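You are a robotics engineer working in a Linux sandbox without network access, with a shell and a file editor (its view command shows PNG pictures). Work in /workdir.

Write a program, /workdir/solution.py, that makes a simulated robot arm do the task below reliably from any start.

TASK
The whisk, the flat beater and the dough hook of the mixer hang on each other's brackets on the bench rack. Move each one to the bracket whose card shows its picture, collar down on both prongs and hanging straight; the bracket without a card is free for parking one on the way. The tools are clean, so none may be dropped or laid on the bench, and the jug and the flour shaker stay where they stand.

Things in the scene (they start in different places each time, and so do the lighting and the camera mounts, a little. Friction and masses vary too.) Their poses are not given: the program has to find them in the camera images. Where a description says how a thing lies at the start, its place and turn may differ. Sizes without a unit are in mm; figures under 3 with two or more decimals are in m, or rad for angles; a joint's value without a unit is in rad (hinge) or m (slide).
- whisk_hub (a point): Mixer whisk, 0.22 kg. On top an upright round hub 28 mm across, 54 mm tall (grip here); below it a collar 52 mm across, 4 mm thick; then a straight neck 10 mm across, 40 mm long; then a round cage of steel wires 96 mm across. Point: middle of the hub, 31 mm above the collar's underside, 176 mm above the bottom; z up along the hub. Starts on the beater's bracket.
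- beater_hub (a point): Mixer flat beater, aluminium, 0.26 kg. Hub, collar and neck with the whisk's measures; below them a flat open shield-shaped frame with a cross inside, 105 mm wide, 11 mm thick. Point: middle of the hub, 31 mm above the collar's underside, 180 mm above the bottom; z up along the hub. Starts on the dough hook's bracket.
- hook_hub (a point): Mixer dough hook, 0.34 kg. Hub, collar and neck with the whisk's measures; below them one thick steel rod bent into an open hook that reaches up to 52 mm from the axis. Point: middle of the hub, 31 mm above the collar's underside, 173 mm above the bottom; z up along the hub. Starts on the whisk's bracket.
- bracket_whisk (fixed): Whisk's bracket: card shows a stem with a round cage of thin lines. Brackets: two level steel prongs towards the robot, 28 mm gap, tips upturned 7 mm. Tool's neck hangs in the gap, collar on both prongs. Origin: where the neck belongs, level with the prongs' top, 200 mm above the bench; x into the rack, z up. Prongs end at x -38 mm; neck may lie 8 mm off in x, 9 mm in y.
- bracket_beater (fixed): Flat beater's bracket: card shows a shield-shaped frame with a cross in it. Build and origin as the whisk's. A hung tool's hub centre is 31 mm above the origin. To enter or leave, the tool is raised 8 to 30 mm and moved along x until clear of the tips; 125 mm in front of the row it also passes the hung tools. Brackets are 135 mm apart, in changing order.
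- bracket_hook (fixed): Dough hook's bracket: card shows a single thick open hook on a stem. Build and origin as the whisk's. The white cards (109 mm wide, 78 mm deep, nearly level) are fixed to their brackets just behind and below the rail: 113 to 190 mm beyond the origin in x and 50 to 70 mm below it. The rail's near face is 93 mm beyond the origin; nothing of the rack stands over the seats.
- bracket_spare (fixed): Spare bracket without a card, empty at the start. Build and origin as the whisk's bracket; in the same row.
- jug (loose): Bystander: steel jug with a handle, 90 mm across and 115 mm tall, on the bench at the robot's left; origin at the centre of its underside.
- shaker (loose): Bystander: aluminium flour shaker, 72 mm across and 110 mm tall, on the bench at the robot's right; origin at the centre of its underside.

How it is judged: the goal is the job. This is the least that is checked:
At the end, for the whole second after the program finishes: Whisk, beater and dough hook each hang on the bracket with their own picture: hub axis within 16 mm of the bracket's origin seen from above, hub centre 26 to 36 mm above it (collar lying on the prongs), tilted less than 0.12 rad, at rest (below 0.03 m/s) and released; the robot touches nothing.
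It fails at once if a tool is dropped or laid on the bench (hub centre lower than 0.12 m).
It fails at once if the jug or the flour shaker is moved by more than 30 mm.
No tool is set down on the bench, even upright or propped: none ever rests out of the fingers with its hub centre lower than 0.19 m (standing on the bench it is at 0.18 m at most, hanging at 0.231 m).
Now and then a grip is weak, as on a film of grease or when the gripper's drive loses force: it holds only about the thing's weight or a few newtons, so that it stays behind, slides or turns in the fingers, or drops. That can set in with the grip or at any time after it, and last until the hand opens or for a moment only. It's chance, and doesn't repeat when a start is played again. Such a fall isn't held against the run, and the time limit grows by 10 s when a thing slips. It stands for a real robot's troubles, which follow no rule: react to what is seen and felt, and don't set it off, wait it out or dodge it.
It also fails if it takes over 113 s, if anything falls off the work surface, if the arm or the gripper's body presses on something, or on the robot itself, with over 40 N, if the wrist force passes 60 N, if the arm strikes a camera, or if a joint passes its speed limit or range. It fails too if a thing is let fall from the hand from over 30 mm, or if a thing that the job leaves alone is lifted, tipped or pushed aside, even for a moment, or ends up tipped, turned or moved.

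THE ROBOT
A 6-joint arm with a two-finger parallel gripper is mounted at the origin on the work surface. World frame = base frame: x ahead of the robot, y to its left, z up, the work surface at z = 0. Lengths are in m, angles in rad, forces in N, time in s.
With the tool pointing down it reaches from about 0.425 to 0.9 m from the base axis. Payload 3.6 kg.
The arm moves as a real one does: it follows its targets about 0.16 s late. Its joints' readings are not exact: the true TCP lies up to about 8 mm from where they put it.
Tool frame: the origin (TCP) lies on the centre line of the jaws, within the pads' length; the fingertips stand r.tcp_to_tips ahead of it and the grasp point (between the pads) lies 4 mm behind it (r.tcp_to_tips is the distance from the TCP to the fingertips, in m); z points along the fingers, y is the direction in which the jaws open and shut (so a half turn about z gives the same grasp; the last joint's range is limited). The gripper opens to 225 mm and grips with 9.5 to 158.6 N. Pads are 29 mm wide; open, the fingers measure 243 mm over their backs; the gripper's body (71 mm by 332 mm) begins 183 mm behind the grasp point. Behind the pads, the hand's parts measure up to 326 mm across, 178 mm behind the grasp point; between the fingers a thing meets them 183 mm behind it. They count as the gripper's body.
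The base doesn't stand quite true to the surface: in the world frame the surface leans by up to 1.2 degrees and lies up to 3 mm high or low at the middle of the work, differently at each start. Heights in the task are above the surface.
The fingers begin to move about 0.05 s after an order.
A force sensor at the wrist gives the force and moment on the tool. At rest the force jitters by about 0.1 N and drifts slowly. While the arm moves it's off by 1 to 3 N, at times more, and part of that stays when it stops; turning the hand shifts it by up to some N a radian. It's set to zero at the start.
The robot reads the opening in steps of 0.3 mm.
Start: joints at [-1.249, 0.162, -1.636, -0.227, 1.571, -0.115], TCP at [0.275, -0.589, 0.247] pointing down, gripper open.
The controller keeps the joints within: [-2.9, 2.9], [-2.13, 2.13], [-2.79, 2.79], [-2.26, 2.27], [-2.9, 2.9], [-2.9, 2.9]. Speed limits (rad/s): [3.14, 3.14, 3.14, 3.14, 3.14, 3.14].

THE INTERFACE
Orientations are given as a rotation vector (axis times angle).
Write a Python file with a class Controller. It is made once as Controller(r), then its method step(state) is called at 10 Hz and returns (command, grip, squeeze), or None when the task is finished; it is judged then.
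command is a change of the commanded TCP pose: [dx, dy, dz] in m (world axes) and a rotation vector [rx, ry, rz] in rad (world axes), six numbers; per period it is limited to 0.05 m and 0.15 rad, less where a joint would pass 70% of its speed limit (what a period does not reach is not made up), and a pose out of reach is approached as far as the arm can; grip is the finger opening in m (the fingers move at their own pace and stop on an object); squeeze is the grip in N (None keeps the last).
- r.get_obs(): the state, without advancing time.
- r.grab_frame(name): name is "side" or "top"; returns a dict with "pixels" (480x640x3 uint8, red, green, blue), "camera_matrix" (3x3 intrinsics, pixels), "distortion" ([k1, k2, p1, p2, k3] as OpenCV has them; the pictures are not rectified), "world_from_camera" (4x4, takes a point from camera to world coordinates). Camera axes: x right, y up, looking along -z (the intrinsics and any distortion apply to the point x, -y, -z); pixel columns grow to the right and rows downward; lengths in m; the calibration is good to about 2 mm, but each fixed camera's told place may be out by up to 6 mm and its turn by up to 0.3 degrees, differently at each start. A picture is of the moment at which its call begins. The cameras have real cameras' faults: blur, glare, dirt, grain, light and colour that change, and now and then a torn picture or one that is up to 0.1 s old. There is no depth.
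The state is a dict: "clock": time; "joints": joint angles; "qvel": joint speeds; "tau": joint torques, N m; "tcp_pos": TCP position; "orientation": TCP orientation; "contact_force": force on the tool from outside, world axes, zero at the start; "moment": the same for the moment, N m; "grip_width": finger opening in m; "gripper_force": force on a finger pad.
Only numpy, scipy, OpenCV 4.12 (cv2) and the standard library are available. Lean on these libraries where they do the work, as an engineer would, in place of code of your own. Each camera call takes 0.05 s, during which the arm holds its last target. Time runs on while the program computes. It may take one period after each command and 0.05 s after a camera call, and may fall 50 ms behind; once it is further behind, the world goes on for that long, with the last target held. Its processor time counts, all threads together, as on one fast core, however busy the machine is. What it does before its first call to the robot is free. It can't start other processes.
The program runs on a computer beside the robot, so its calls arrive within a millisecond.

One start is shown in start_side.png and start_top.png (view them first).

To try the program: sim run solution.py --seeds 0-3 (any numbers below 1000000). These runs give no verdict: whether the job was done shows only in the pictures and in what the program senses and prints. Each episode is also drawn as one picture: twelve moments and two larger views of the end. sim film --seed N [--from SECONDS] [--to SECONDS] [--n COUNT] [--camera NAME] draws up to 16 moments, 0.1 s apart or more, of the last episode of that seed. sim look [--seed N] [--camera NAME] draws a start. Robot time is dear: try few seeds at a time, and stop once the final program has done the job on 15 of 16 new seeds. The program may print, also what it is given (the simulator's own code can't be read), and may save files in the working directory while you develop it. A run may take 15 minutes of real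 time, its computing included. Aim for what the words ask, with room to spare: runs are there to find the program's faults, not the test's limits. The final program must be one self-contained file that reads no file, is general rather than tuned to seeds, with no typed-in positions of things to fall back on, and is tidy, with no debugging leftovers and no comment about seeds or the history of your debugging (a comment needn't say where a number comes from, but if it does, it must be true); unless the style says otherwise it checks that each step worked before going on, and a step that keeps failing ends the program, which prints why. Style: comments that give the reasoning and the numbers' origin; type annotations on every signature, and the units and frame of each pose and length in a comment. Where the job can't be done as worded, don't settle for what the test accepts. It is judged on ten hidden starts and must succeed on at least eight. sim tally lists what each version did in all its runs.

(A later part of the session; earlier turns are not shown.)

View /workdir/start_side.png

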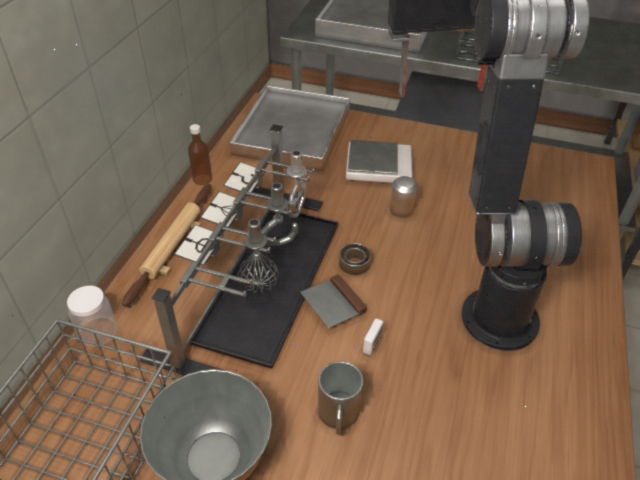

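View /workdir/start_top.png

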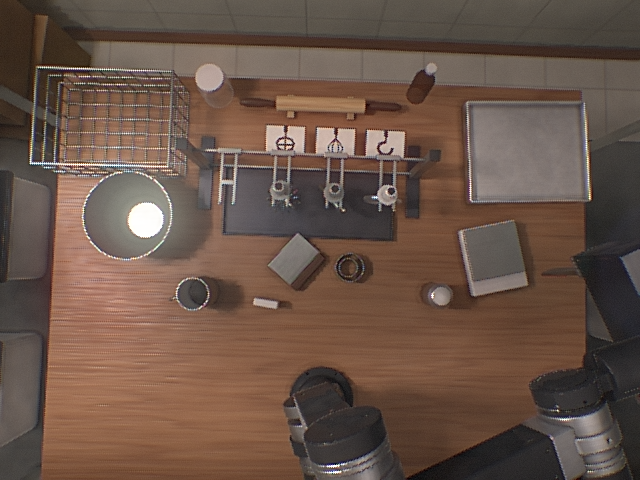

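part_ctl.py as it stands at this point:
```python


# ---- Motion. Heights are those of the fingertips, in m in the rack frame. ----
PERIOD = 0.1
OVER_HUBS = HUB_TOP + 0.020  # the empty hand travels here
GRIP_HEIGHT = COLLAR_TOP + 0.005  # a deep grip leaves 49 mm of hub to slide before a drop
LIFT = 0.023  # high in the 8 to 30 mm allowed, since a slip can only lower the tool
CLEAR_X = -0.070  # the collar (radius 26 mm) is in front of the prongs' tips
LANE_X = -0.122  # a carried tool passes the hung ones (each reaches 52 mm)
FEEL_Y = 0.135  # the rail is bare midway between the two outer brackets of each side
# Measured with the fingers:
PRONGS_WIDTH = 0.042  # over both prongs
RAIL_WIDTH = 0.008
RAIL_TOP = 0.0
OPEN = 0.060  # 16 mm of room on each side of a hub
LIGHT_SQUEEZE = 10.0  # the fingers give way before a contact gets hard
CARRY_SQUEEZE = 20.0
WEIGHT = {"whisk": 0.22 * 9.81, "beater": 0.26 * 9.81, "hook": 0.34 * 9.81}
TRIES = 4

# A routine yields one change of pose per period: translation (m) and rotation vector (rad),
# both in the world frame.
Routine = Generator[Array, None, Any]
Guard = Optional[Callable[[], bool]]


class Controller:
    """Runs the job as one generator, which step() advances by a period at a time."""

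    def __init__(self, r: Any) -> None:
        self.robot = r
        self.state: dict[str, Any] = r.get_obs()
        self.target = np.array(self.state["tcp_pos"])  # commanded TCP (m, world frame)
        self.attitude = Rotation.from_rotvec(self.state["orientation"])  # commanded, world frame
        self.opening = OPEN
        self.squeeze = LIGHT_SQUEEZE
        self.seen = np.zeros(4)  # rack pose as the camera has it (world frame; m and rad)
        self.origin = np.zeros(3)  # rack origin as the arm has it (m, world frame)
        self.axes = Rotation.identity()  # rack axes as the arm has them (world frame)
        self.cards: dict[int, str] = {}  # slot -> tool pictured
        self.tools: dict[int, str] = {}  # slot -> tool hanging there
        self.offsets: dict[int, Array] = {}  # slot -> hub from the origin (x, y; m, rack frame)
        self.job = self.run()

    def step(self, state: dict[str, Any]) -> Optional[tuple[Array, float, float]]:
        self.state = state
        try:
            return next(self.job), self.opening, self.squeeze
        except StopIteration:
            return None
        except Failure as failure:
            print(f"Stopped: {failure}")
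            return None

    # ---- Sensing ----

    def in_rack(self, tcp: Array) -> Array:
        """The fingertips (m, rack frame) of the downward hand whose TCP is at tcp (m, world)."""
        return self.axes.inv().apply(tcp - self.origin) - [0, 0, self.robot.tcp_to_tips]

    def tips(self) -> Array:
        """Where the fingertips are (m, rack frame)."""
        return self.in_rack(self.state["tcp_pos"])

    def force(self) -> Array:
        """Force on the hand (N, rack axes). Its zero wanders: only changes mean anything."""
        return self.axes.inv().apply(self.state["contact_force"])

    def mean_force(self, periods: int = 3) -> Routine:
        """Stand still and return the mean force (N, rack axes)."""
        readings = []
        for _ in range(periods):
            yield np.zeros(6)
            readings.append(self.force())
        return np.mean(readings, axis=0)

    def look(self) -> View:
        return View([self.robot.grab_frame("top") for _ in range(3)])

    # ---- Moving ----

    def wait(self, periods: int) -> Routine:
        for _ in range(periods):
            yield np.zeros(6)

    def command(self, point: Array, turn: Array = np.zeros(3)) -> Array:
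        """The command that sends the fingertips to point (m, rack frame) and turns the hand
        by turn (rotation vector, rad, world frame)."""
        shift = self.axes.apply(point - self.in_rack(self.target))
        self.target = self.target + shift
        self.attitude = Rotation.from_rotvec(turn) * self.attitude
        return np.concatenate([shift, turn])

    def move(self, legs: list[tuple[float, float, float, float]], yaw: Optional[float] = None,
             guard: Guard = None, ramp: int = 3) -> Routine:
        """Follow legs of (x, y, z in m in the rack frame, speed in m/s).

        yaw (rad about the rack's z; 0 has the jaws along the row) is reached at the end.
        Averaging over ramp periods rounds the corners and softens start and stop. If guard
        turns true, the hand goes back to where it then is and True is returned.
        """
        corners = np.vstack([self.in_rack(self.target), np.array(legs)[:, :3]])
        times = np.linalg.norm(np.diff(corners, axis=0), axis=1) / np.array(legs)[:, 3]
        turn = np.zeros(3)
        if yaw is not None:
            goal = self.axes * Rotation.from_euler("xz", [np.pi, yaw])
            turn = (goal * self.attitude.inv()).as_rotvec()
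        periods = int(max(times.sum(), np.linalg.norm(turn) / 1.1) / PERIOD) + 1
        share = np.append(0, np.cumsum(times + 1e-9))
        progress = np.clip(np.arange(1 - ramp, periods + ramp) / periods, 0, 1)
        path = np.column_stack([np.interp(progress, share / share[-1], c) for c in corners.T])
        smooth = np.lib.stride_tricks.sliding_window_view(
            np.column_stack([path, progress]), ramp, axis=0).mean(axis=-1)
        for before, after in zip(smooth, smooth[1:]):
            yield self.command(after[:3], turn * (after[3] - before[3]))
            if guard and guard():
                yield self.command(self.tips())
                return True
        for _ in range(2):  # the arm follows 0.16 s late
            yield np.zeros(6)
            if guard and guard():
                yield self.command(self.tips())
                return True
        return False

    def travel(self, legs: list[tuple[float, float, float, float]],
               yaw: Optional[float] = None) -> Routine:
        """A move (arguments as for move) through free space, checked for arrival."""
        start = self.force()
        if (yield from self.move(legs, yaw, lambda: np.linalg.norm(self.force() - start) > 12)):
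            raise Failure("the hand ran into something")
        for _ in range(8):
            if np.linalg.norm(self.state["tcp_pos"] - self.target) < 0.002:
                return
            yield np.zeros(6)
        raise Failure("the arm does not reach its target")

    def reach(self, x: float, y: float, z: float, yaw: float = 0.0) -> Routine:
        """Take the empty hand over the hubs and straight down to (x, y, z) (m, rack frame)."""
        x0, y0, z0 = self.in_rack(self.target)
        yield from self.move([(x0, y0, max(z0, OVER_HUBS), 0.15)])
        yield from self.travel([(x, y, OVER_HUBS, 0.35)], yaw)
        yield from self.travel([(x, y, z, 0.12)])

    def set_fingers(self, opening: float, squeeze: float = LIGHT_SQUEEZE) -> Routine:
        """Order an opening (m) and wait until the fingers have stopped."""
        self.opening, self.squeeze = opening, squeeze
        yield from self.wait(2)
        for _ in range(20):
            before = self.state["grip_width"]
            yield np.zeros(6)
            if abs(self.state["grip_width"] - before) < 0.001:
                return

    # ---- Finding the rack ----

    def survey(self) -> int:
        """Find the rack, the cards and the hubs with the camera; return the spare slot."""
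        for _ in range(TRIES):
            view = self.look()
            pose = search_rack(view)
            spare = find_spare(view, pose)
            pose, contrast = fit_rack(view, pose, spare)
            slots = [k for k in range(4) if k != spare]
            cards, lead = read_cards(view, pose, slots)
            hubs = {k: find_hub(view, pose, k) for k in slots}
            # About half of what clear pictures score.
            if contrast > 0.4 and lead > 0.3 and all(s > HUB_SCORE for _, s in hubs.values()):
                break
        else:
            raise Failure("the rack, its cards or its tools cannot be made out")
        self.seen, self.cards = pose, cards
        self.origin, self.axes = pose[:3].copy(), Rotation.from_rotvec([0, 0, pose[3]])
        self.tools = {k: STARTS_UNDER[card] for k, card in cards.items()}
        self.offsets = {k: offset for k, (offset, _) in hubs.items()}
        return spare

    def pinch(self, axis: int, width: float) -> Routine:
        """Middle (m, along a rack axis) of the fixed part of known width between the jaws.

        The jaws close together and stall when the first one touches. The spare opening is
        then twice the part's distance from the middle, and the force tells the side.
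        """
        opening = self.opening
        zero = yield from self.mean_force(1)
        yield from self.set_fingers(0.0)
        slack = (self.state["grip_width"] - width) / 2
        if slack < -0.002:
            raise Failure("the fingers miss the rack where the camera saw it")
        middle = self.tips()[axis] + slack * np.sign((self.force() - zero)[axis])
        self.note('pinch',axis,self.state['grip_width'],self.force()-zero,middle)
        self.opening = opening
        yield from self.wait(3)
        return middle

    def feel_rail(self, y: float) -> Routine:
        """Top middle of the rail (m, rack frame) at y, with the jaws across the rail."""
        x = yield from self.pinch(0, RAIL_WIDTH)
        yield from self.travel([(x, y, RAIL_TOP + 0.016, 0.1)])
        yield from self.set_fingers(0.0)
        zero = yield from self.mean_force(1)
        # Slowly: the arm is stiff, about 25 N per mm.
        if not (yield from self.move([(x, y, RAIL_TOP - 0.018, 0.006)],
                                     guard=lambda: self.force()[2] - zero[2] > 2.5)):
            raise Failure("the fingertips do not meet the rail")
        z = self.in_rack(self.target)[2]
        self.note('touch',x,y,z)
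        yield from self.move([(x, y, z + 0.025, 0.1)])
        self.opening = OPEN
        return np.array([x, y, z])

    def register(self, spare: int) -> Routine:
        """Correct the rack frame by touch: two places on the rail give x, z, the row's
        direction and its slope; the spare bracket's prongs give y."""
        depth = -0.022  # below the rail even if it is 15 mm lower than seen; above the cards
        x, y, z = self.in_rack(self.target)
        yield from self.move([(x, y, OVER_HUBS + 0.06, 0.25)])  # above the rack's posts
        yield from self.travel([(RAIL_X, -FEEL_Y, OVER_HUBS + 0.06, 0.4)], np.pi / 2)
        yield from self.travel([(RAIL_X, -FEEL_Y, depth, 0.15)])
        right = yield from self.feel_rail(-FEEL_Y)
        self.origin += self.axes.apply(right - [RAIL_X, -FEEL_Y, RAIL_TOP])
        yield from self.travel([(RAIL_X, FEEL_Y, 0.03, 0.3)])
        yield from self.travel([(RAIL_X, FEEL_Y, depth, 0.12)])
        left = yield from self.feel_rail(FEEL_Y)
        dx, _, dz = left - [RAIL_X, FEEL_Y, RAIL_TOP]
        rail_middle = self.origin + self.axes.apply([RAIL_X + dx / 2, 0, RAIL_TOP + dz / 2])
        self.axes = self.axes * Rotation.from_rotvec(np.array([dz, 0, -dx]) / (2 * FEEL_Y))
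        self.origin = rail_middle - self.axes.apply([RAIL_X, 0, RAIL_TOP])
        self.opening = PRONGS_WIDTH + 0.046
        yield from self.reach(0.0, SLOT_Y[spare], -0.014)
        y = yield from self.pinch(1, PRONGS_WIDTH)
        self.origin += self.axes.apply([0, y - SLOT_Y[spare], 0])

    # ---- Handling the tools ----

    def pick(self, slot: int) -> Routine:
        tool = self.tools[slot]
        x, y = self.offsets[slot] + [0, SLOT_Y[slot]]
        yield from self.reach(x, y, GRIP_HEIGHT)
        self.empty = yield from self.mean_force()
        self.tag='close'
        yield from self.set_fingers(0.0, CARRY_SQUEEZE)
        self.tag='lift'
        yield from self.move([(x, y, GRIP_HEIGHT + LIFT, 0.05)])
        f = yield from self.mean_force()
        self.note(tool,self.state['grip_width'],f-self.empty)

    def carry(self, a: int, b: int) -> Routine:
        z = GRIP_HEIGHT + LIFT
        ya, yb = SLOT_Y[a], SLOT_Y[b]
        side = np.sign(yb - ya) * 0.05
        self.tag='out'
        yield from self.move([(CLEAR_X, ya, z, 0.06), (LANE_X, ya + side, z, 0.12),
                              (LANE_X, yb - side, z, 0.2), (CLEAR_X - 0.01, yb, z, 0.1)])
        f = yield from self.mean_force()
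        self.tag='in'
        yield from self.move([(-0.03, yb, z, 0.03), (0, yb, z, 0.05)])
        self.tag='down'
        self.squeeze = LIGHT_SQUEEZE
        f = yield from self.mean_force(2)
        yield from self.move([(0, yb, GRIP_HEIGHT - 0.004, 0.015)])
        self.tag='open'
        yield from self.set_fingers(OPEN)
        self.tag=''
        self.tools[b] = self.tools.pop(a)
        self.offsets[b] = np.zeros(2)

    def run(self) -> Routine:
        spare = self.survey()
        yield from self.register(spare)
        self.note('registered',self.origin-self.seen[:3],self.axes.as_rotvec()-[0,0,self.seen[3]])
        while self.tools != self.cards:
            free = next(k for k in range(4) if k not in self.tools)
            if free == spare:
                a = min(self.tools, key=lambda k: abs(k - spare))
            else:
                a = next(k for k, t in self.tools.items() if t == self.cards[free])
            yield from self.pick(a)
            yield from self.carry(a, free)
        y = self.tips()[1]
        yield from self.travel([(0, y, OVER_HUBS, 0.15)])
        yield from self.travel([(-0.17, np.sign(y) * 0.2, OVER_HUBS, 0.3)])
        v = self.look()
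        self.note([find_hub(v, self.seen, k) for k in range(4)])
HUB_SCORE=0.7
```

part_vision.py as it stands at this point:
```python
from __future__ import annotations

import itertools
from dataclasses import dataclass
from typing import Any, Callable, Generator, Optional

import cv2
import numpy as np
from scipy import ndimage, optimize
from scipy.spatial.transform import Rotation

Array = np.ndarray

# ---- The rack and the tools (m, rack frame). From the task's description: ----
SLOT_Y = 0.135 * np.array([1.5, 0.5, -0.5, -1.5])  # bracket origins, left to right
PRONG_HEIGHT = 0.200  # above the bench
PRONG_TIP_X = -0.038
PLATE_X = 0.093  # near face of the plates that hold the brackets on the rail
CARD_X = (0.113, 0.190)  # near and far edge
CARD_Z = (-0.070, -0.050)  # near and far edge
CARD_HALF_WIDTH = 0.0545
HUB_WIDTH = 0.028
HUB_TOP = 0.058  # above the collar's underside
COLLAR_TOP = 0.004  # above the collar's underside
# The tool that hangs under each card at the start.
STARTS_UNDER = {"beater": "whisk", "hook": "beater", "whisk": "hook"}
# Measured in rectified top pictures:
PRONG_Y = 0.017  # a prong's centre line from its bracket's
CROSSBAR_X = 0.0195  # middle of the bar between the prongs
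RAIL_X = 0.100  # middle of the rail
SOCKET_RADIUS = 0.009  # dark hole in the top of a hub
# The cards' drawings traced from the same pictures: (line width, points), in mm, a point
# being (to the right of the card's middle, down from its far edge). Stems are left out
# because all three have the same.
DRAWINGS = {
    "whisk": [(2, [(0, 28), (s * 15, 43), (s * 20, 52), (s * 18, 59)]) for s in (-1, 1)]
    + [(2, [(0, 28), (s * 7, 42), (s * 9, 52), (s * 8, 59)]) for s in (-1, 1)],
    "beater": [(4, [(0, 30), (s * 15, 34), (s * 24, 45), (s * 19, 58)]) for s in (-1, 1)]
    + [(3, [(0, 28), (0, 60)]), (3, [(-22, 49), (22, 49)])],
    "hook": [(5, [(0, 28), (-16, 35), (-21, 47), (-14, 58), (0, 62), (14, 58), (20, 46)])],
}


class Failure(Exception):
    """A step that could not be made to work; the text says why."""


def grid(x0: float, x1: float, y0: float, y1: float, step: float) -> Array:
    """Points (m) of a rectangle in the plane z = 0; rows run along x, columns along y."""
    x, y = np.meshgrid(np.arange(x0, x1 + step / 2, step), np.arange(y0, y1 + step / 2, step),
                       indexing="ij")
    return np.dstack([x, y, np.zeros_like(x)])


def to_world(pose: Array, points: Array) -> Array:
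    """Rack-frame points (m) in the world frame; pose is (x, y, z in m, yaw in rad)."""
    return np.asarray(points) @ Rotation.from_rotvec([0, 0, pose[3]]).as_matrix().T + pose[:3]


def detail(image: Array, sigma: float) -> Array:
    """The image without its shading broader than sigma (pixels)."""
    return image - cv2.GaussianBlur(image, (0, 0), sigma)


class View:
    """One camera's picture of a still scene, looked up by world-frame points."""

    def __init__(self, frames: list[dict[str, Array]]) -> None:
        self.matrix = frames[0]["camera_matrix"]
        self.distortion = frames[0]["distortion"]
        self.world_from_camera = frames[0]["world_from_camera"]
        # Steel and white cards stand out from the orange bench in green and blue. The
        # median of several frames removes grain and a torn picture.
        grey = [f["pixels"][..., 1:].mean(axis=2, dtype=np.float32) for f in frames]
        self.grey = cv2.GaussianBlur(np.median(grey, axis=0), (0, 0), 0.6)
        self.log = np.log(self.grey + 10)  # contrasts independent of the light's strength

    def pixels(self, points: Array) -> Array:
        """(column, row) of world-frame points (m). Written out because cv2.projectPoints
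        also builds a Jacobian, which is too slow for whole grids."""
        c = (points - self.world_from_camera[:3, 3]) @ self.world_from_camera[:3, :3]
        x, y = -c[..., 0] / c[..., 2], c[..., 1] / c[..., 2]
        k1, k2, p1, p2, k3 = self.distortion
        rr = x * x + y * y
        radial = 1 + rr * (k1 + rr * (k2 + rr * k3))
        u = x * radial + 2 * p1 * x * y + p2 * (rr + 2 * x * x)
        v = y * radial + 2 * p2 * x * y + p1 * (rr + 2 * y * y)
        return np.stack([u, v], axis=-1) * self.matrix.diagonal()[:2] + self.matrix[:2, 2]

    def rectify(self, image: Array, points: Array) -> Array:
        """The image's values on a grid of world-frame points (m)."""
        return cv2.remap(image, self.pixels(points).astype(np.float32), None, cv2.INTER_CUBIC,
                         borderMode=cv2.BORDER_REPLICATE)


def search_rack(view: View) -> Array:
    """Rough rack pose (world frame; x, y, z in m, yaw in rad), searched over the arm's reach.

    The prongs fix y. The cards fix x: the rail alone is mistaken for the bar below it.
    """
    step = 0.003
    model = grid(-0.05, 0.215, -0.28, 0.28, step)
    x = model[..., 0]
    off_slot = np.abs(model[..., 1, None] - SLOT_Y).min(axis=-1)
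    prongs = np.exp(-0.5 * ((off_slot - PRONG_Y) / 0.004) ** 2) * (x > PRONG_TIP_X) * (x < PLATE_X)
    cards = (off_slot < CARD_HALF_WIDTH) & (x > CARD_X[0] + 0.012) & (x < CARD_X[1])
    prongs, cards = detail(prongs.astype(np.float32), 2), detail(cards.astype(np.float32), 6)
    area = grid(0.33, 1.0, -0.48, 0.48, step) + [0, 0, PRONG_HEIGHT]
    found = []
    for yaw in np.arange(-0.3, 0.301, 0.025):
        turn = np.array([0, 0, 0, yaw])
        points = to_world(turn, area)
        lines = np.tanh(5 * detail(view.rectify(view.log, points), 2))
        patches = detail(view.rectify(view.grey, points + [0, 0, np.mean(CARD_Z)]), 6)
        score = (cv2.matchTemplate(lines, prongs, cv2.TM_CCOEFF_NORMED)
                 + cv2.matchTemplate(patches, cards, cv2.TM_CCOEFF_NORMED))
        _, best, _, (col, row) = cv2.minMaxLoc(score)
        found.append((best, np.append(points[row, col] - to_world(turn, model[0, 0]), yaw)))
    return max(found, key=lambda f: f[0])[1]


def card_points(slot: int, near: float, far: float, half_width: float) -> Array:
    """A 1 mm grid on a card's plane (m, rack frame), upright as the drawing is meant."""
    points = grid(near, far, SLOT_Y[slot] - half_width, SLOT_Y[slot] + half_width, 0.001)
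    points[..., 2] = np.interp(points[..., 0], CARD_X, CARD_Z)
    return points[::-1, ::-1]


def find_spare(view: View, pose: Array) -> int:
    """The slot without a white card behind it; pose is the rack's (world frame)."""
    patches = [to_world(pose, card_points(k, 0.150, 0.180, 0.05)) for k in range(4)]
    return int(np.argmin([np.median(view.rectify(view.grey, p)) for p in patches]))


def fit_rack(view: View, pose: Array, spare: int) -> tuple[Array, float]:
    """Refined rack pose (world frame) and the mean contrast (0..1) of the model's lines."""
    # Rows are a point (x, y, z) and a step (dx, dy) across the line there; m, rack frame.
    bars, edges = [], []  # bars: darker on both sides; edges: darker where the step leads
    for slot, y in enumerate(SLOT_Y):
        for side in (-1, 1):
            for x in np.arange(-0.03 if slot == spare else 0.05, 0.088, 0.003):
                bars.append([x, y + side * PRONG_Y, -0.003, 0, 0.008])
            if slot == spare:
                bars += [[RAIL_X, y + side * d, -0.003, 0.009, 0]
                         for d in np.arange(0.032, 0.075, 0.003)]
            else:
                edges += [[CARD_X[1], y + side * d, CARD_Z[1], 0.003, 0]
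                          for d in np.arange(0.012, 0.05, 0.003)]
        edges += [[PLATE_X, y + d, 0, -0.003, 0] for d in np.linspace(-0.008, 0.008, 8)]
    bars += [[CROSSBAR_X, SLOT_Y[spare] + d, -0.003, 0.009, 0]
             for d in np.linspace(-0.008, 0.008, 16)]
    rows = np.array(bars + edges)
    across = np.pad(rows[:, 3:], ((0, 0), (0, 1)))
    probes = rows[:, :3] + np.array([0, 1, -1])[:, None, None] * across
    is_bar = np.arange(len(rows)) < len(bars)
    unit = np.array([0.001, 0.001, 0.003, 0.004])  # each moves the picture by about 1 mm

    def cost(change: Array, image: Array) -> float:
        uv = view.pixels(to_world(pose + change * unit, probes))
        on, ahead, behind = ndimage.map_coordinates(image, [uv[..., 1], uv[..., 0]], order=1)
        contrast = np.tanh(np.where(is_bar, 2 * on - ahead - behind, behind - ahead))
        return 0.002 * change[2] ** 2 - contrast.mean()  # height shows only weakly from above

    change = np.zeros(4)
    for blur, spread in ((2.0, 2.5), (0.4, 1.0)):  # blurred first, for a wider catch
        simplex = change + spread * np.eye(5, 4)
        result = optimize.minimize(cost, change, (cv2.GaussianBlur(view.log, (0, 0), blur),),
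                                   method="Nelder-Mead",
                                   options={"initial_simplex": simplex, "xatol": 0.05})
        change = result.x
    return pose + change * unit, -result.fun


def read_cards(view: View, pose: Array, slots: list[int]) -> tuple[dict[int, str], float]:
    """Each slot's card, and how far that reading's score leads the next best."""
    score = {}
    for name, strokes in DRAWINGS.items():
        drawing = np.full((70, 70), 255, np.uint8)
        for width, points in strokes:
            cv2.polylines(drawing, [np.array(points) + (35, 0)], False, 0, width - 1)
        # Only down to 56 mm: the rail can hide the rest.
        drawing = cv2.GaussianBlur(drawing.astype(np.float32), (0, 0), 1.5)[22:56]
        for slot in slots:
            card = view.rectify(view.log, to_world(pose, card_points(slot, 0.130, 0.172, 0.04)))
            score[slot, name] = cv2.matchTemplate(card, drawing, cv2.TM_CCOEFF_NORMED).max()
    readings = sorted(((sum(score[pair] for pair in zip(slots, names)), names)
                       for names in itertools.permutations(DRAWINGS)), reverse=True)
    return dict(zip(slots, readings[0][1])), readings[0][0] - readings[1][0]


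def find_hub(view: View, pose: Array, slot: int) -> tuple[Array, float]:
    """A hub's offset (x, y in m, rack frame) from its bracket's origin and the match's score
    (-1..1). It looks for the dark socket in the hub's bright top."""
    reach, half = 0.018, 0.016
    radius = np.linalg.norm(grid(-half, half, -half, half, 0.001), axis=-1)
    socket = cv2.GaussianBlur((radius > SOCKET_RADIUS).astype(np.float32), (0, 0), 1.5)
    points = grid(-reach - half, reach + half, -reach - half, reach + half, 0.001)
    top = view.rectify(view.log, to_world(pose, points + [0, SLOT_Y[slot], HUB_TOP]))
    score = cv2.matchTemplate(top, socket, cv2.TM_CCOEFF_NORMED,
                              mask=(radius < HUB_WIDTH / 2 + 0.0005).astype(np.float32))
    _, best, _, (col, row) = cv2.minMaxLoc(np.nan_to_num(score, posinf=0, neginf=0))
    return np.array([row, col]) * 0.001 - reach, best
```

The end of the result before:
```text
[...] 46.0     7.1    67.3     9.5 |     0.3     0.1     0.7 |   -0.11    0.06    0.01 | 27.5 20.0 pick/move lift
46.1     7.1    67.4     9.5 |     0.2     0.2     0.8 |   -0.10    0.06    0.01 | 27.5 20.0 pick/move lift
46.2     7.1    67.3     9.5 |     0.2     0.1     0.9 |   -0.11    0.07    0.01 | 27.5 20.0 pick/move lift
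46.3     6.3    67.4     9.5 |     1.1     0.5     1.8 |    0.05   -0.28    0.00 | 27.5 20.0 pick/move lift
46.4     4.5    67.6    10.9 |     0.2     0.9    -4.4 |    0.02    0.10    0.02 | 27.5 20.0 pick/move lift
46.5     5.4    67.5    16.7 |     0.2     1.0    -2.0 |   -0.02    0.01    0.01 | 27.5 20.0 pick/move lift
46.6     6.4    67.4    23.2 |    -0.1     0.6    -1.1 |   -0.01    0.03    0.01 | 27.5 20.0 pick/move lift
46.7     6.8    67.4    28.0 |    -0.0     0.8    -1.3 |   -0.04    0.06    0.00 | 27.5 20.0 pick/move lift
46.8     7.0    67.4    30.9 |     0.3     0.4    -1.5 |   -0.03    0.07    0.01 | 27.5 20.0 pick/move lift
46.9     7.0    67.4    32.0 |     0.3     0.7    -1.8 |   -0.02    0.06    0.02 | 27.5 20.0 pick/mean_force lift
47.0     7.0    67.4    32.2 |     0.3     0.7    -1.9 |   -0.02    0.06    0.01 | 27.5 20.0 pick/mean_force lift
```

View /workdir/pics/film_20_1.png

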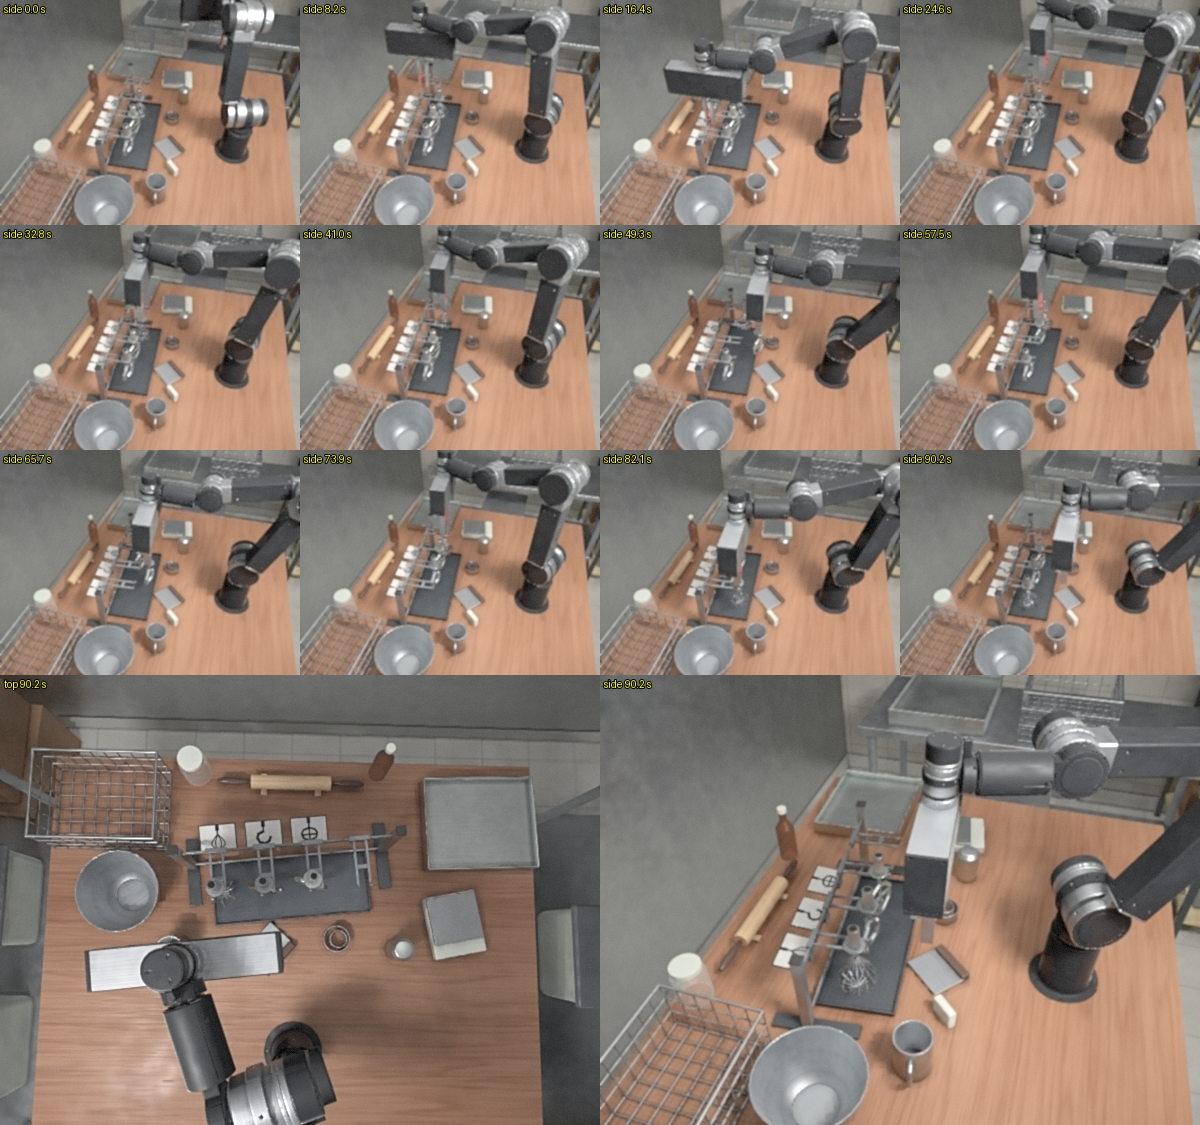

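```bash
cd /workdir; python3 - <<'E'
s=open('part_ctl.py').read()
a=s.index("# ---- Motion."); b=s.index("# A routine yields")
s=s[:a]+'''# ---- Handling (m, rack frame). The hand's positions are those of its fingertips. ----
OVER_HUBS = HUB_TOP + 0.030  # the empty hand travels here
GRIP_HEIGHT = COLLAR_TOP + 0.008  # a deep grip leaves 46 mm of hub to slide before a drop
LIFT = 0.023  # high in the 8 to 30 mm allowed, since a slip can only lower the tool
CLEAR_X = -0.072  # the collar (radius 26 mm) is in front of the prongs' tips
LANE_X = -0.122  # a carried tool passes the hung ones (each reaches 52 mm)
FEEL_Y = 0.135  # the rail is bare midway between the two brackets of each side
OPEN = 0.060  # 16 mm of room on each side of a hub
# Measured with the fingers:
PRONGS_WIDTH = 0.042  # over both prongs
RAIL_WIDTH = 0.006
RAIL_TOP = -0.0035
# The pads held about twice the squeeze (N) in trials. That is several times a tool's weight,
# yet the tool gives way in the fingers well before the wrist's limit of 60 N.
LIGHT_SQUEEZE = 10.0
CARRY_SQUEEZE = 16.0
WEIGHT = {"whisk": 0.22 * 9.81, "beater": 0.26 * 9.81, "hook": 0.34 * 9.81}  # N, nominal
PERIOD = 0.1  # s
TRIES = 4

'''+s[b:]
a=s.index("    def reach("); b=s.index("    def set_fingers")
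s=s[:a]+'''    def reach(self, x: float, y: float, z: float) -> Routine:
        """Take the empty hand to (x, y, z) (m, rack frame), over the hubs unless it is
        already right above or below that place."""
        x0, y0, _ = self.in_rack(self.target)
        legs = [(x, y, z, 0.13)]
        if np.hypot(x - x0, y - y0) > 0.005:
            legs = [(x0, y0, OVER_HUBS, 0.15), (x, y, OVER_HUBS, 0.3)] + legs
        yield from self.travel(legs)

'''+s[b:]
a=s.index("    def feel_rail(")
s=s[:a]+'''    def feel_rail(self, y: float, doubt: float) -> Routine:
        """Top middle of the rail (m, rack frame) at y, starting with open jaws across it.
        Its height is known to within doubt (m)."""
        x = yield from self.pinch(0, RAIL_WIDTH)
        yield from self.move([(x, y, RAIL_TOP + doubt, 0.12)])
        yield from self.set_fingers(0.0)
        zero = self.force()
        # Slowly: the arm is stiff, about 25 N per mm.
        if not (yield from self.move([(x, y, RAIL_TOP - doubt - 0.003, 0.007)], ramp=1,
                                     guard=lambda: self.force()[2] - zero[2] > 2.5)):
            raise Failure("the fingertips do not meet the rail")
        z = self.in_rack(self.target)[2]
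        self.note('touch',x,y,z)
        yield from self.move([(x, y, z + 0.010, 0.1)], ramp=1)
        return np.array([x, y, z])

    def register(self, spare: int) -> Routine:
        """Correct the rack frame by touch: two places on the rail give x, z, the row's
        direction and its slope; the spare bracket's prongs give y."""
        depth = -0.026  # beside the rail even if it is 15 mm lower than seen; above the cards
        high = 0.140  # above the rack's posts
        x, y, _ = self.in_rack(self.target)
        yield from self.move([(x, y, high, 0.3)])
        yield from self.travel([(RAIL_X, -FEEL_Y, high, 0.45)], np.pi / 2)
        yield from self.travel([(RAIL_X, -FEEL_Y, depth, 0.18)])
        right = yield from self.feel_rail(-FEEL_Y, 0.016)  # arm 8 mm, bench 8 mm
        self.origin += self.axes.apply(right - [RAIL_X, -FEEL_Y, RAIL_TOP])

        self.opening = 0.04
        yield from self.travel([(RAIL_X, -FEEL_Y, 0.045, 0.15), (RAIL_X, FEEL_Y, 0.045, 0.3),
                                (RAIL_X, FEEL_Y, depth, 0.13)])
        left = yield from self.feel_rail(FEEL_Y, 0.011)  # 1.2 degrees of lean make 6 mm
        dx, _, dz = left - [RAIL_X, FEEL_Y, RAIL_TOP]
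        rail_middle = self.origin + self.axes.apply([RAIL_X + dx / 2, 0, RAIL_TOP + dz / 2])
        self.axes = self.axes * Rotation.from_rotvec(np.array([dz, 0, -dx]) / (2 * FEEL_Y))
        self.origin = rail_middle - self.axes.apply([RAIL_X, 0, RAIL_TOP])

        self.opening = PRONGS_WIDTH + 0.046
        yield from self.travel([(RAIL_X, FEEL_Y, OVER_HUBS, 0.15),
                                (0.0, SLOT_Y[spare], OVER_HUBS, 0.3)], 0.0)
        yield from self.reach(0.0, SLOT_Y[spare], -0.014)
        y = yield from self.pinch(1, PRONGS_WIDTH)
        self.origin += self.axes.apply([0, y - SLOT_Y[spare], 0])

    # ---- Handling the tools ----

    def holding(self) -> bool:
        """Whether the fingers are closed on something as wide as a hub."""
        return abs(self.state["grip_width"] - HUB_WIDTH) < 0.005

    def snag(self, zero: Array, x0: float, x1: float) -> Callable[[], bool]:
        """A guard for a carried tool that is lost, or meets something sideways with the hand
        between x0 and x1 (m, rack frame). zero is the force (N) with the tool hanging free.
        The threshold is low because a weak grip passes on little force; so the stretch must
        leave out the jolts of starting and turning."""
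        def snagged() -> bool:
            limit = 1.5 if x0 < self.tips()[0] < x1 else 6.0
            return np.linalg.norm((self.force() - zero)[:2]) > limit or not self.holding()
        return snagged

    def lift(self, slot: int) -> Routine:
        """Grip the hub and raise the tool; return whether it really hangs in the fingers.

        A hub that slides through a weak grip still drags with nearly its weight. So the hand
        comes down a little before it weighs: a tool that stayed behind then pushes up.
        """
        x, y = self.offsets[slot] + [0, SLOT_Y[slot]]
        self.opening = OPEN
        yield from self.reach(x, y, GRIP_HEIGHT)
        empty = yield from self.mean_force(2)
        yield from self.set_fingers(0.0, CARRY_SQUEEZE)
        if not self.holding():
            return False
        yield from self.move([(x, y, GRIP_HEIGHT + LIFT, 0.07)])
        yield from self.move([(x, y, GRIP_HEIGHT + LIFT - 0.009, 0.04)],
                             guard=lambda: self.force()[2] - empty[2] > 3)
        load = empty[2] - (yield from self.mean_force(2))[2]
        self.note(self.tools[slot],'load',load,self.state['grip_width'],self.state['gripper_force'])
        return self.holding() and load > 0.4 * WEIGHT[self.tools[slot]]

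    def leave(self, source: int, goal: int) -> Routine:
        """Carry the lifted tool off its bracket to the front of the goal's; return whether it
        got there. One that catches on the prongs' tips is brought back over its seat."""
        y0, y1, z = SLOT_Y[source], SLOT_Y[goal], GRIP_HEIGHT + LIFT
        x = self.in_rack(self.target)[0]
        # Cutting the lane's corners keeps the tool away from the jug and the shaker.
        corner = np.sign(y1 - y0) * 0.05
        legs = [(x - 0.005, y0, z, 0.05), (-0.035, y0, z, 0.04), (CLEAR_X, y0, z, 0.08),
                (LANE_X, y0 + corner, z, 0.14), (LANE_X, y1 - corner, z, 0.22),
                (CLEAR_X, y1, z, 0.12)]
        if not (yield from self.move(legs, guard=self.snag(self.force(), -0.045, x - 0.01))):
            return True
        if self.holding():
            if self.tips()[0] < CLEAR_X:
                raise Failure(f"the {self.tools[source]} ran into something in front of the rack")
            yield from self.move([(0.0, y0, z, 0.05)])
        return False

    def enter(self, slot: int) -> Routine:
        """Thread the neck between the prongs; return False if the tool is lost.

        A tool that has slid down in the fingers meets the tips with its collar or hub. Each
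        new try is 18 mm higher, which cannot skip the 22 mm of heights that pass.
        """
        y = SLOT_Y[slot]
        for z in GRIP_HEIGHT + LIFT + 0.018 * np.arange(3):
            if z > self.in_rack(self.target)[2] + 0.001:
                yield from self.move([(CLEAR_X, y, z - 0.018, 0.06), (CLEAR_X, y, z, 0.06)])
            zero = yield from self.mean_force(2)
            if not (yield from self.move([(-0.032, y, z, 0.03), (0.0, y, z, 0.05)],
                                         guard=self.snag(zero, -0.068, -0.02))):
                return True
            self.note('blocked',self.tips(),self.force()-zero)
            if not self.holding():
                return False
        raise Failure("the carried tool does not go between the prongs at any height")

    def set_down(self, slot: int) -> Routine:
        """Lower the tool until the prongs carry it, and only then let go."""
        x, y, _ = self.in_rack(self.target)
        self.squeeze = LIGHT_SQUEEZE
        hanging = yield from self.mean_force(1)
        # The prongs take the weight, 2 N or more, and then the pads' friction as well.
        landed = yield from self.move([(x, y, GRIP_HEIGHT - 0.005, 0.02)], ramp=1,
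                                      guard=lambda: self.force()[2] - hanging[2] > 3)
        self.note('down',landed,self.tips(),self.force()-hanging)
        if not landed and self.holding() and self.force()[2] - hanging[2] < 1.2:
            raise Failure("the prongs do not take the tool's weight")
        yield from self.release(slot)

    def release(self, slot: int) -> Routine:
        """Open the fingers from a tool that rests on its bracket, and note where it is."""
        self.offsets[slot] = self.tips()[:2] - [0, SLOT_Y[slot]]
        self.opening = OPEN
        yield from self.wait(2)
        for _ in range(10):
            yield np.zeros(6)
            if self.state["grip_width"] > OPEN - 0.01:
                return
        raise Failure("the fingers do not open")

    def find_hubs(self) -> Routine:
        """Move the empty hand out of the camera's way and return the offsets (x, y; m, rack
        frame) of the hubs that it sees, by slot."""
        self.opening = OPEN
        x, y, _ = self.in_rack(self.target)
        yield from self.travel([(x, y, OVER_HUBS, 0.15),
                                (-0.17, np.copysign(0.2, y), OVER_HUBS, 0.3)])
        view = self.look()
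        hubs = {slot: find_hub(view, self.seen, slot) for slot in range(4)}
        self.note(hubs)
        return {slot: offset for slot, (offset, score) in hubs.items() if score > HUB_SCORE}

    def transfer(self, source: int, goal: int) -> Routine:
        """Move a tool from one slot to another, or centre it on its own if they are the same."""
        tool = self.tools[source]
        for attempt in range(TRIES):
            if not (yield from self.lift(source)):
                print(f"The {tool} did not come up with the hand; gripping again.")
                gripped = self.holding()
                yield from self.release(source)
                if gripped and attempt == 0:
                    continue  # it has just been centred by the fingers: no need to look
            elif source == goal:
                yield from self.move([(0.0, SLOT_Y[goal], GRIP_HEIGHT + LIFT, 0.04)])
                yield from self.set_down(goal)
                return
            elif not (yield from self.leave(source, goal)):
                print(f"The {tool} slipped while leaving its bracket.")
                if self.holding():
                    yield from self.set_down(source)
            elif (yield from self.enter(goal)):
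                yield from self.set_down(goal)
                self.tools[goal] = self.tools.pop(source)
                return
            hubs = yield from self.find_hubs()
            self.offsets.update(hubs)
            if source not in hubs:
                if goal not in hubs:
                    raise Failure(f"the {tool} has fallen and hangs on no bracket")
                self.tools[goal] = self.tools.pop(source)
                return
        raise Failure(f"the {tool} keeps slipping")

    def run(self) -> Routine:
        """The whole job."""
        spare = self.survey()
        yield from self.register(spare)
        self.note('registered',self.origin-self.seen[:3],self.axes.as_rotvec()-[0,0,self.seen[3]],self.offsets)
        while self.tools != self.cards:
            free = next(slot for slot in range(4) if slot not in self.tools)
            if free == spare:  # park the nearest tool: it travels that way twice
                source = min(self.tools, key=lambda slot: abs(slot - spare))
            else:
                source = next(s for s, tool in self.tools.items() if tool == self.cards[free])
            yield from self.transfer(source, free)

        for _ in range(TRIES):
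            hubs = yield from self.find_hubs()
            self.offsets.update(hubs)
            # A neck may lie 8 to 9 mm off; the camera is good to about 2 mm.
            askew = [slot for slot in self.tools if np.abs(self.offsets[slot]).max() > 0.010]
            for slot in askew:
                yield from self.transfer(slot, slot)
            if not askew and all(slot in hubs for slot in self.tools):
                print("All three tools hang on their own brackets.")
                return
        raise Failure("the camera does not show all three tools on their seats")
'''
open('part_ctl.py','w').write(s)
s=open('part_vision.py').read()
s=s.replace("# The cards' drawings traced","HUB_SCORE = 0.7  # find_hub scored 0.79 or more on hubs, 0.66 or less on empty brackets\n# The cards' drawings traced").replace("traced from the same pictures","traced from top pictures")
open('part_vision.py','w').write(s)
E
cat part_head.py part_vision.py part_ctl.py wrap.py > dev.py; sim run dev.py --seeds 3-6
```

```text
seed 3: ran (76.62 s, 0.22 s of it while the program computed)
  peaks (forces smoothed over 0.04 s; joint_speed as a share of its limit): {'wrist_N': 26.69, 'joint_speed': 0.33}
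  printed:
    6.7 pinch 0 0.007436 [-20.5147   2.756   15.0206] 0.09907868878720018
    11.2 touch 0.09907868878720018 -0.135 -0.003705697980193234
    14.4 pinch 0 0.01144 [-21.0043  -0.5931  14.9411] 0.09715228355340025
    17.8 touch 0.09715228355340025 0.135 -0.0024014659078628537
    22.2 pinch 1 0.053196 [-13.864   19.7304  10.4164] 0.0772917020150477
    22.5 registered [-0.003   0.0085  0.0004] [0.0041 0.0001 0.0105] {0: array([ 0.   , -0.001]), 2: array([ 0.   , -0.001]), 3: array([-0.001, -0.004])}
    27.2 whisk load 2.2682929016504683 0.027742000000000003 15.989040434360504
    34.5 down True [0.0016 0.067  0.0125] [-1.6473  0.466  12.4766]
    39.3 beater load 2.559484620348545 0.027742000000000003 15.958353029564023
    47.2 down True [0.0016 0.2021 0.0125] [-1.6104  0.0254 12.5722]
    53.0 hook load 3.829118560350747 0.027742000000000003 15.950841140002012
    60.3 down True [ 0.0014 -0.0685  0.0125] [-1.5099  0.8753 12.3224]
    65.2 whisk load 2.3693727533677027 0.027742000000000003 15.980451069481205
    73.2 down True [ 0.0011 -0.2038  0.0124] [-1.0572  0.4699 11.4102]
    75.2 {0: (array([0.001, 0.   ]), 0.937953531742096), 1: (array([-0.007,  0.005]), 0.5026634931564331), 2: (array([ 0.001, -0.002]), 0.947023868560791), 3: (array([ 0.001, -0.003]), 0.8968662619590759)}
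    All three tools hang on their own brackets.
    /workdir/data/r_564_-66.pkl
seed 4: ran (85.65 s, 0.2 s of it while the program computed)
  peaks (forces smoothed over 0.04 s; joint_speed as a share of its limit): {'wrist_N': 28.28, 'joint_speed': 0.33}
  printed:
    6.5 pinch 0 0.01001 [ 19.9166  -3.4746 -10.8155] 0.10337219590137792
    10.4 touch 0.10337219590137792 -0.135 -0.00010291575904316369
    13.8 pinch 0 0.009152 [-19.6264  -4.0026  16.7962] 0.09838670040076021
    17.4 touch 0.09838670040076021 0.135 -0.004711623605160385
    21.9 pinch 1 0.049764 [-14.9255  20.7677  13.6729] -0.06137076068668795
    22.1 registered [0.0031 0.0053 0.0028] [-0.0045  0.0002  0.006 ] {0: array([0.008, 0.002]), 1: array([0.004, 0.001]), 3: array([0.   , 0.001])}
    26.9 beater load 2.1917992233874766 0.027742000000000003 15.996471047401428
    34.2 down True [ 0.0015 -0.068   0.0125] [-2.0426  0.3914 12.1774]
    39.0 hook load 3.061724469321538 0.027742000000000003 15.978829785017297
    46.9 down True [0.0013 0.0673 0.0124] [-1.7203  0.0908 10.7222]
    51.6 whisk load 2.5987200780342445 0.027742000000000003 15.99450945854187
    60.5 down True [ 0.0016 -0.2032  0.0127] [-1.3279  0.5356 13.3808]
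    65.2 beater load 2.2319660508414247 0.027742000000000003 15.986770391464233
    The beater slipped while leaving its bracket.
    68.3 down True [ 0.0015 -0.068   0.0125] [-1.8827  0.0585 12.2341]
    70.5 {0: (array([-0.008, -0.008]), 0.585103452205658), 1: (array([0.003, 0.001]), 0.9121475219726562), 2: (array([0., 0.]), 0.9405867457389832), 3: (array([0., 0.]), 0.9153261184692383)}
    75.0 beater load 2.6971317122556027 0.027742000000000003 15.992268025875092
    82.3 down True [0.0005 0.2022 0.0224] [-0.094   0.437   1.7422]
    84.2 {0: (array([0.001, 0.001]), 0.9193291664123535), 1: (array([0.003, 0.001]), 0.9176616668701172), 2: (array([-0.01 ,  0.009]), 0.5464671850204468), 3: (array([-0.001,  0.   ]), 0.8855636715888977)}
    All three tools hang on their own brackets.
    /workdir/data/r_658_-29.pkl
seed 5: ran (80.02 s, 0.22 s of it while the program computed)
  peaks (forces smoothed over 0.04 s; joint_speed as a share of its limit): {'wrist_N': 28.68, 'joint_speed': 0.27}
  printed:
    6.6 pinch 0 0.006292000000000001 [-16.8553   2.0216  15.7062] 0.09986220544277685
    11.2 touch 0.09986220544277685 -0.135 -0.0048133688929572135
    14.4 pinch 0 0.012012 [-20.0961  -5.5017  17.7784] 0.09691787171492597
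    17.4 touch 0.09691787171492597 0.135 0.0009710790416273332
    22.1 pinch 1 0.048334 [-16.5546  19.9916  13.3523] -0.1951964906039779
    22.4 registered [-0.0014  0.0062  0.001 ] [ 0.0166 -0.0005  0.0114] {0: array([-0.001,  0.001]), 1: array([ 0.004, -0.004]), 2: array([-0.001,  0.001])}
    27.2 whisk load 2.489374015018366 0.027742000000000003 15.977906619664282
    34.4 down True [ 0.0012 -0.2033  0.0124] [-1.609   0.6717 10.6878]
    39.6 beater load 2.5009763548569865 0.027742000000000003 15.981406572391279
    47.0 down True [ 0.0015 -0.0682  0.0124] [-1.7424  0.6052 11.9159]
    52.2 hook load -1.2612283811773064 0.027742000000000003 16.000118851661682
    The hook did not come up with the hand; gripping again.
    55.5 hook load 3.4570422911768017 0.027742000000000003 15.990043580532074
    62.8 down True [0.0016 0.067  0.0124] [-1.7417 -0.2134 11.7703]
    68.0 whisk load 2.4483641714417748 0.027742000000000003 15.976606656331569
    76.6 down True [0.0017 0.2024 0.0127] [-2.1184 -0.3035 13.1593]
    78.6 {0: (array([0.004, 0.001]), 0.9055479168891907), 1: (array([ 0.   , -0.001]), 0.9438799619674683), 2: (array([ 0.001, -0.002]), 0.9457454681396484), 3: (array([-0.009,  0.012]), 0.5410079956054688)}
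    All three tools hang on their own brackets.
    /workdir/data/r_609_14.pkl
seed 6: ran (77.4 s, 0.2 s of it while the program computed)
  peaks (forces smoothed over 0.04 s; joint_speed as a share of its limit): {'wrist_N': 30.01, 'joint_speed': 0.27}
  printed:
    6.5 pinch 0 0.006292000000000001 [-19.1017   2.6192  17.6333] 0.09986339882975448
    11.2 touch 0.09986339882975448 -0.135 -0.005140273541479744
    14.6 pinch 0 0.006292000000000001 [ 0.929  -3.0373  0.7432] 0.10058674932051342
    17.9 touch 0.10058674932051342 0.135 -0.0026818824522052637
    22.6 pinch 1 0.051766 [-15.7547  20.5468  15.2988] -0.19522854437149434
    22.9 registered [ 0.0003  0.0075 -0.0012] [ 0.003  -0.     -0.0022] {0: array([ 0.005, -0.002]), 1: array([ 0.001, -0.002]), 2: array([0.003, 0.002])}
    27.6 hook load 3.637551188538567 0.027742000000000003 15.9930020570755
    35.0 down True [ 0.0014 -0.2034  0.0125] [-2.0356  0.9038 13.3465]
    40.2 whisk load 2.2913859472047946 0.027742000000000003 15.986485183238983
    47.6 down True [ 0.0017 -0.068   0.0125] [-2.0527  0.3044 12.8574]
    52.9 beater load 2.4607845073913546 0.027742000000000003 15.991387367248535
    60.1 down True [0.0025 0.067  0.0173] [-2.9059  0.2238 21.7249]
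    65.3 hook load 3.5764266174087025 0.027742000000000003 15.975699350237846
    74.0 down True [0.0016 0.2024 0.0125] [-2.3302 -0.4383 12.9068]
    76.0 {0: (array([0.003, 0.003]), 0.9325003027915955), 1: (array([0.002, 0.002]), 0.9563891887664795), 2: (array([0.001, 0.001]), 0.9535143375396729), 3: (array([-0.007,  0.009]), 0.5931728482246399)}
    All three tools hang on their own brackets.
    /workdir/data/r_577_-11.pkl
seed 3 drawn, picture: /workdir/pics/film_24_3.png
seed 4 drawn, picture: /workdir/pics/film_24_4.png
seed 5 drawn, picture: /workdir/pics/film_24_5.png
seed 6 drawn, picture: /workdir/pics/film_24_6.png
4 run
```

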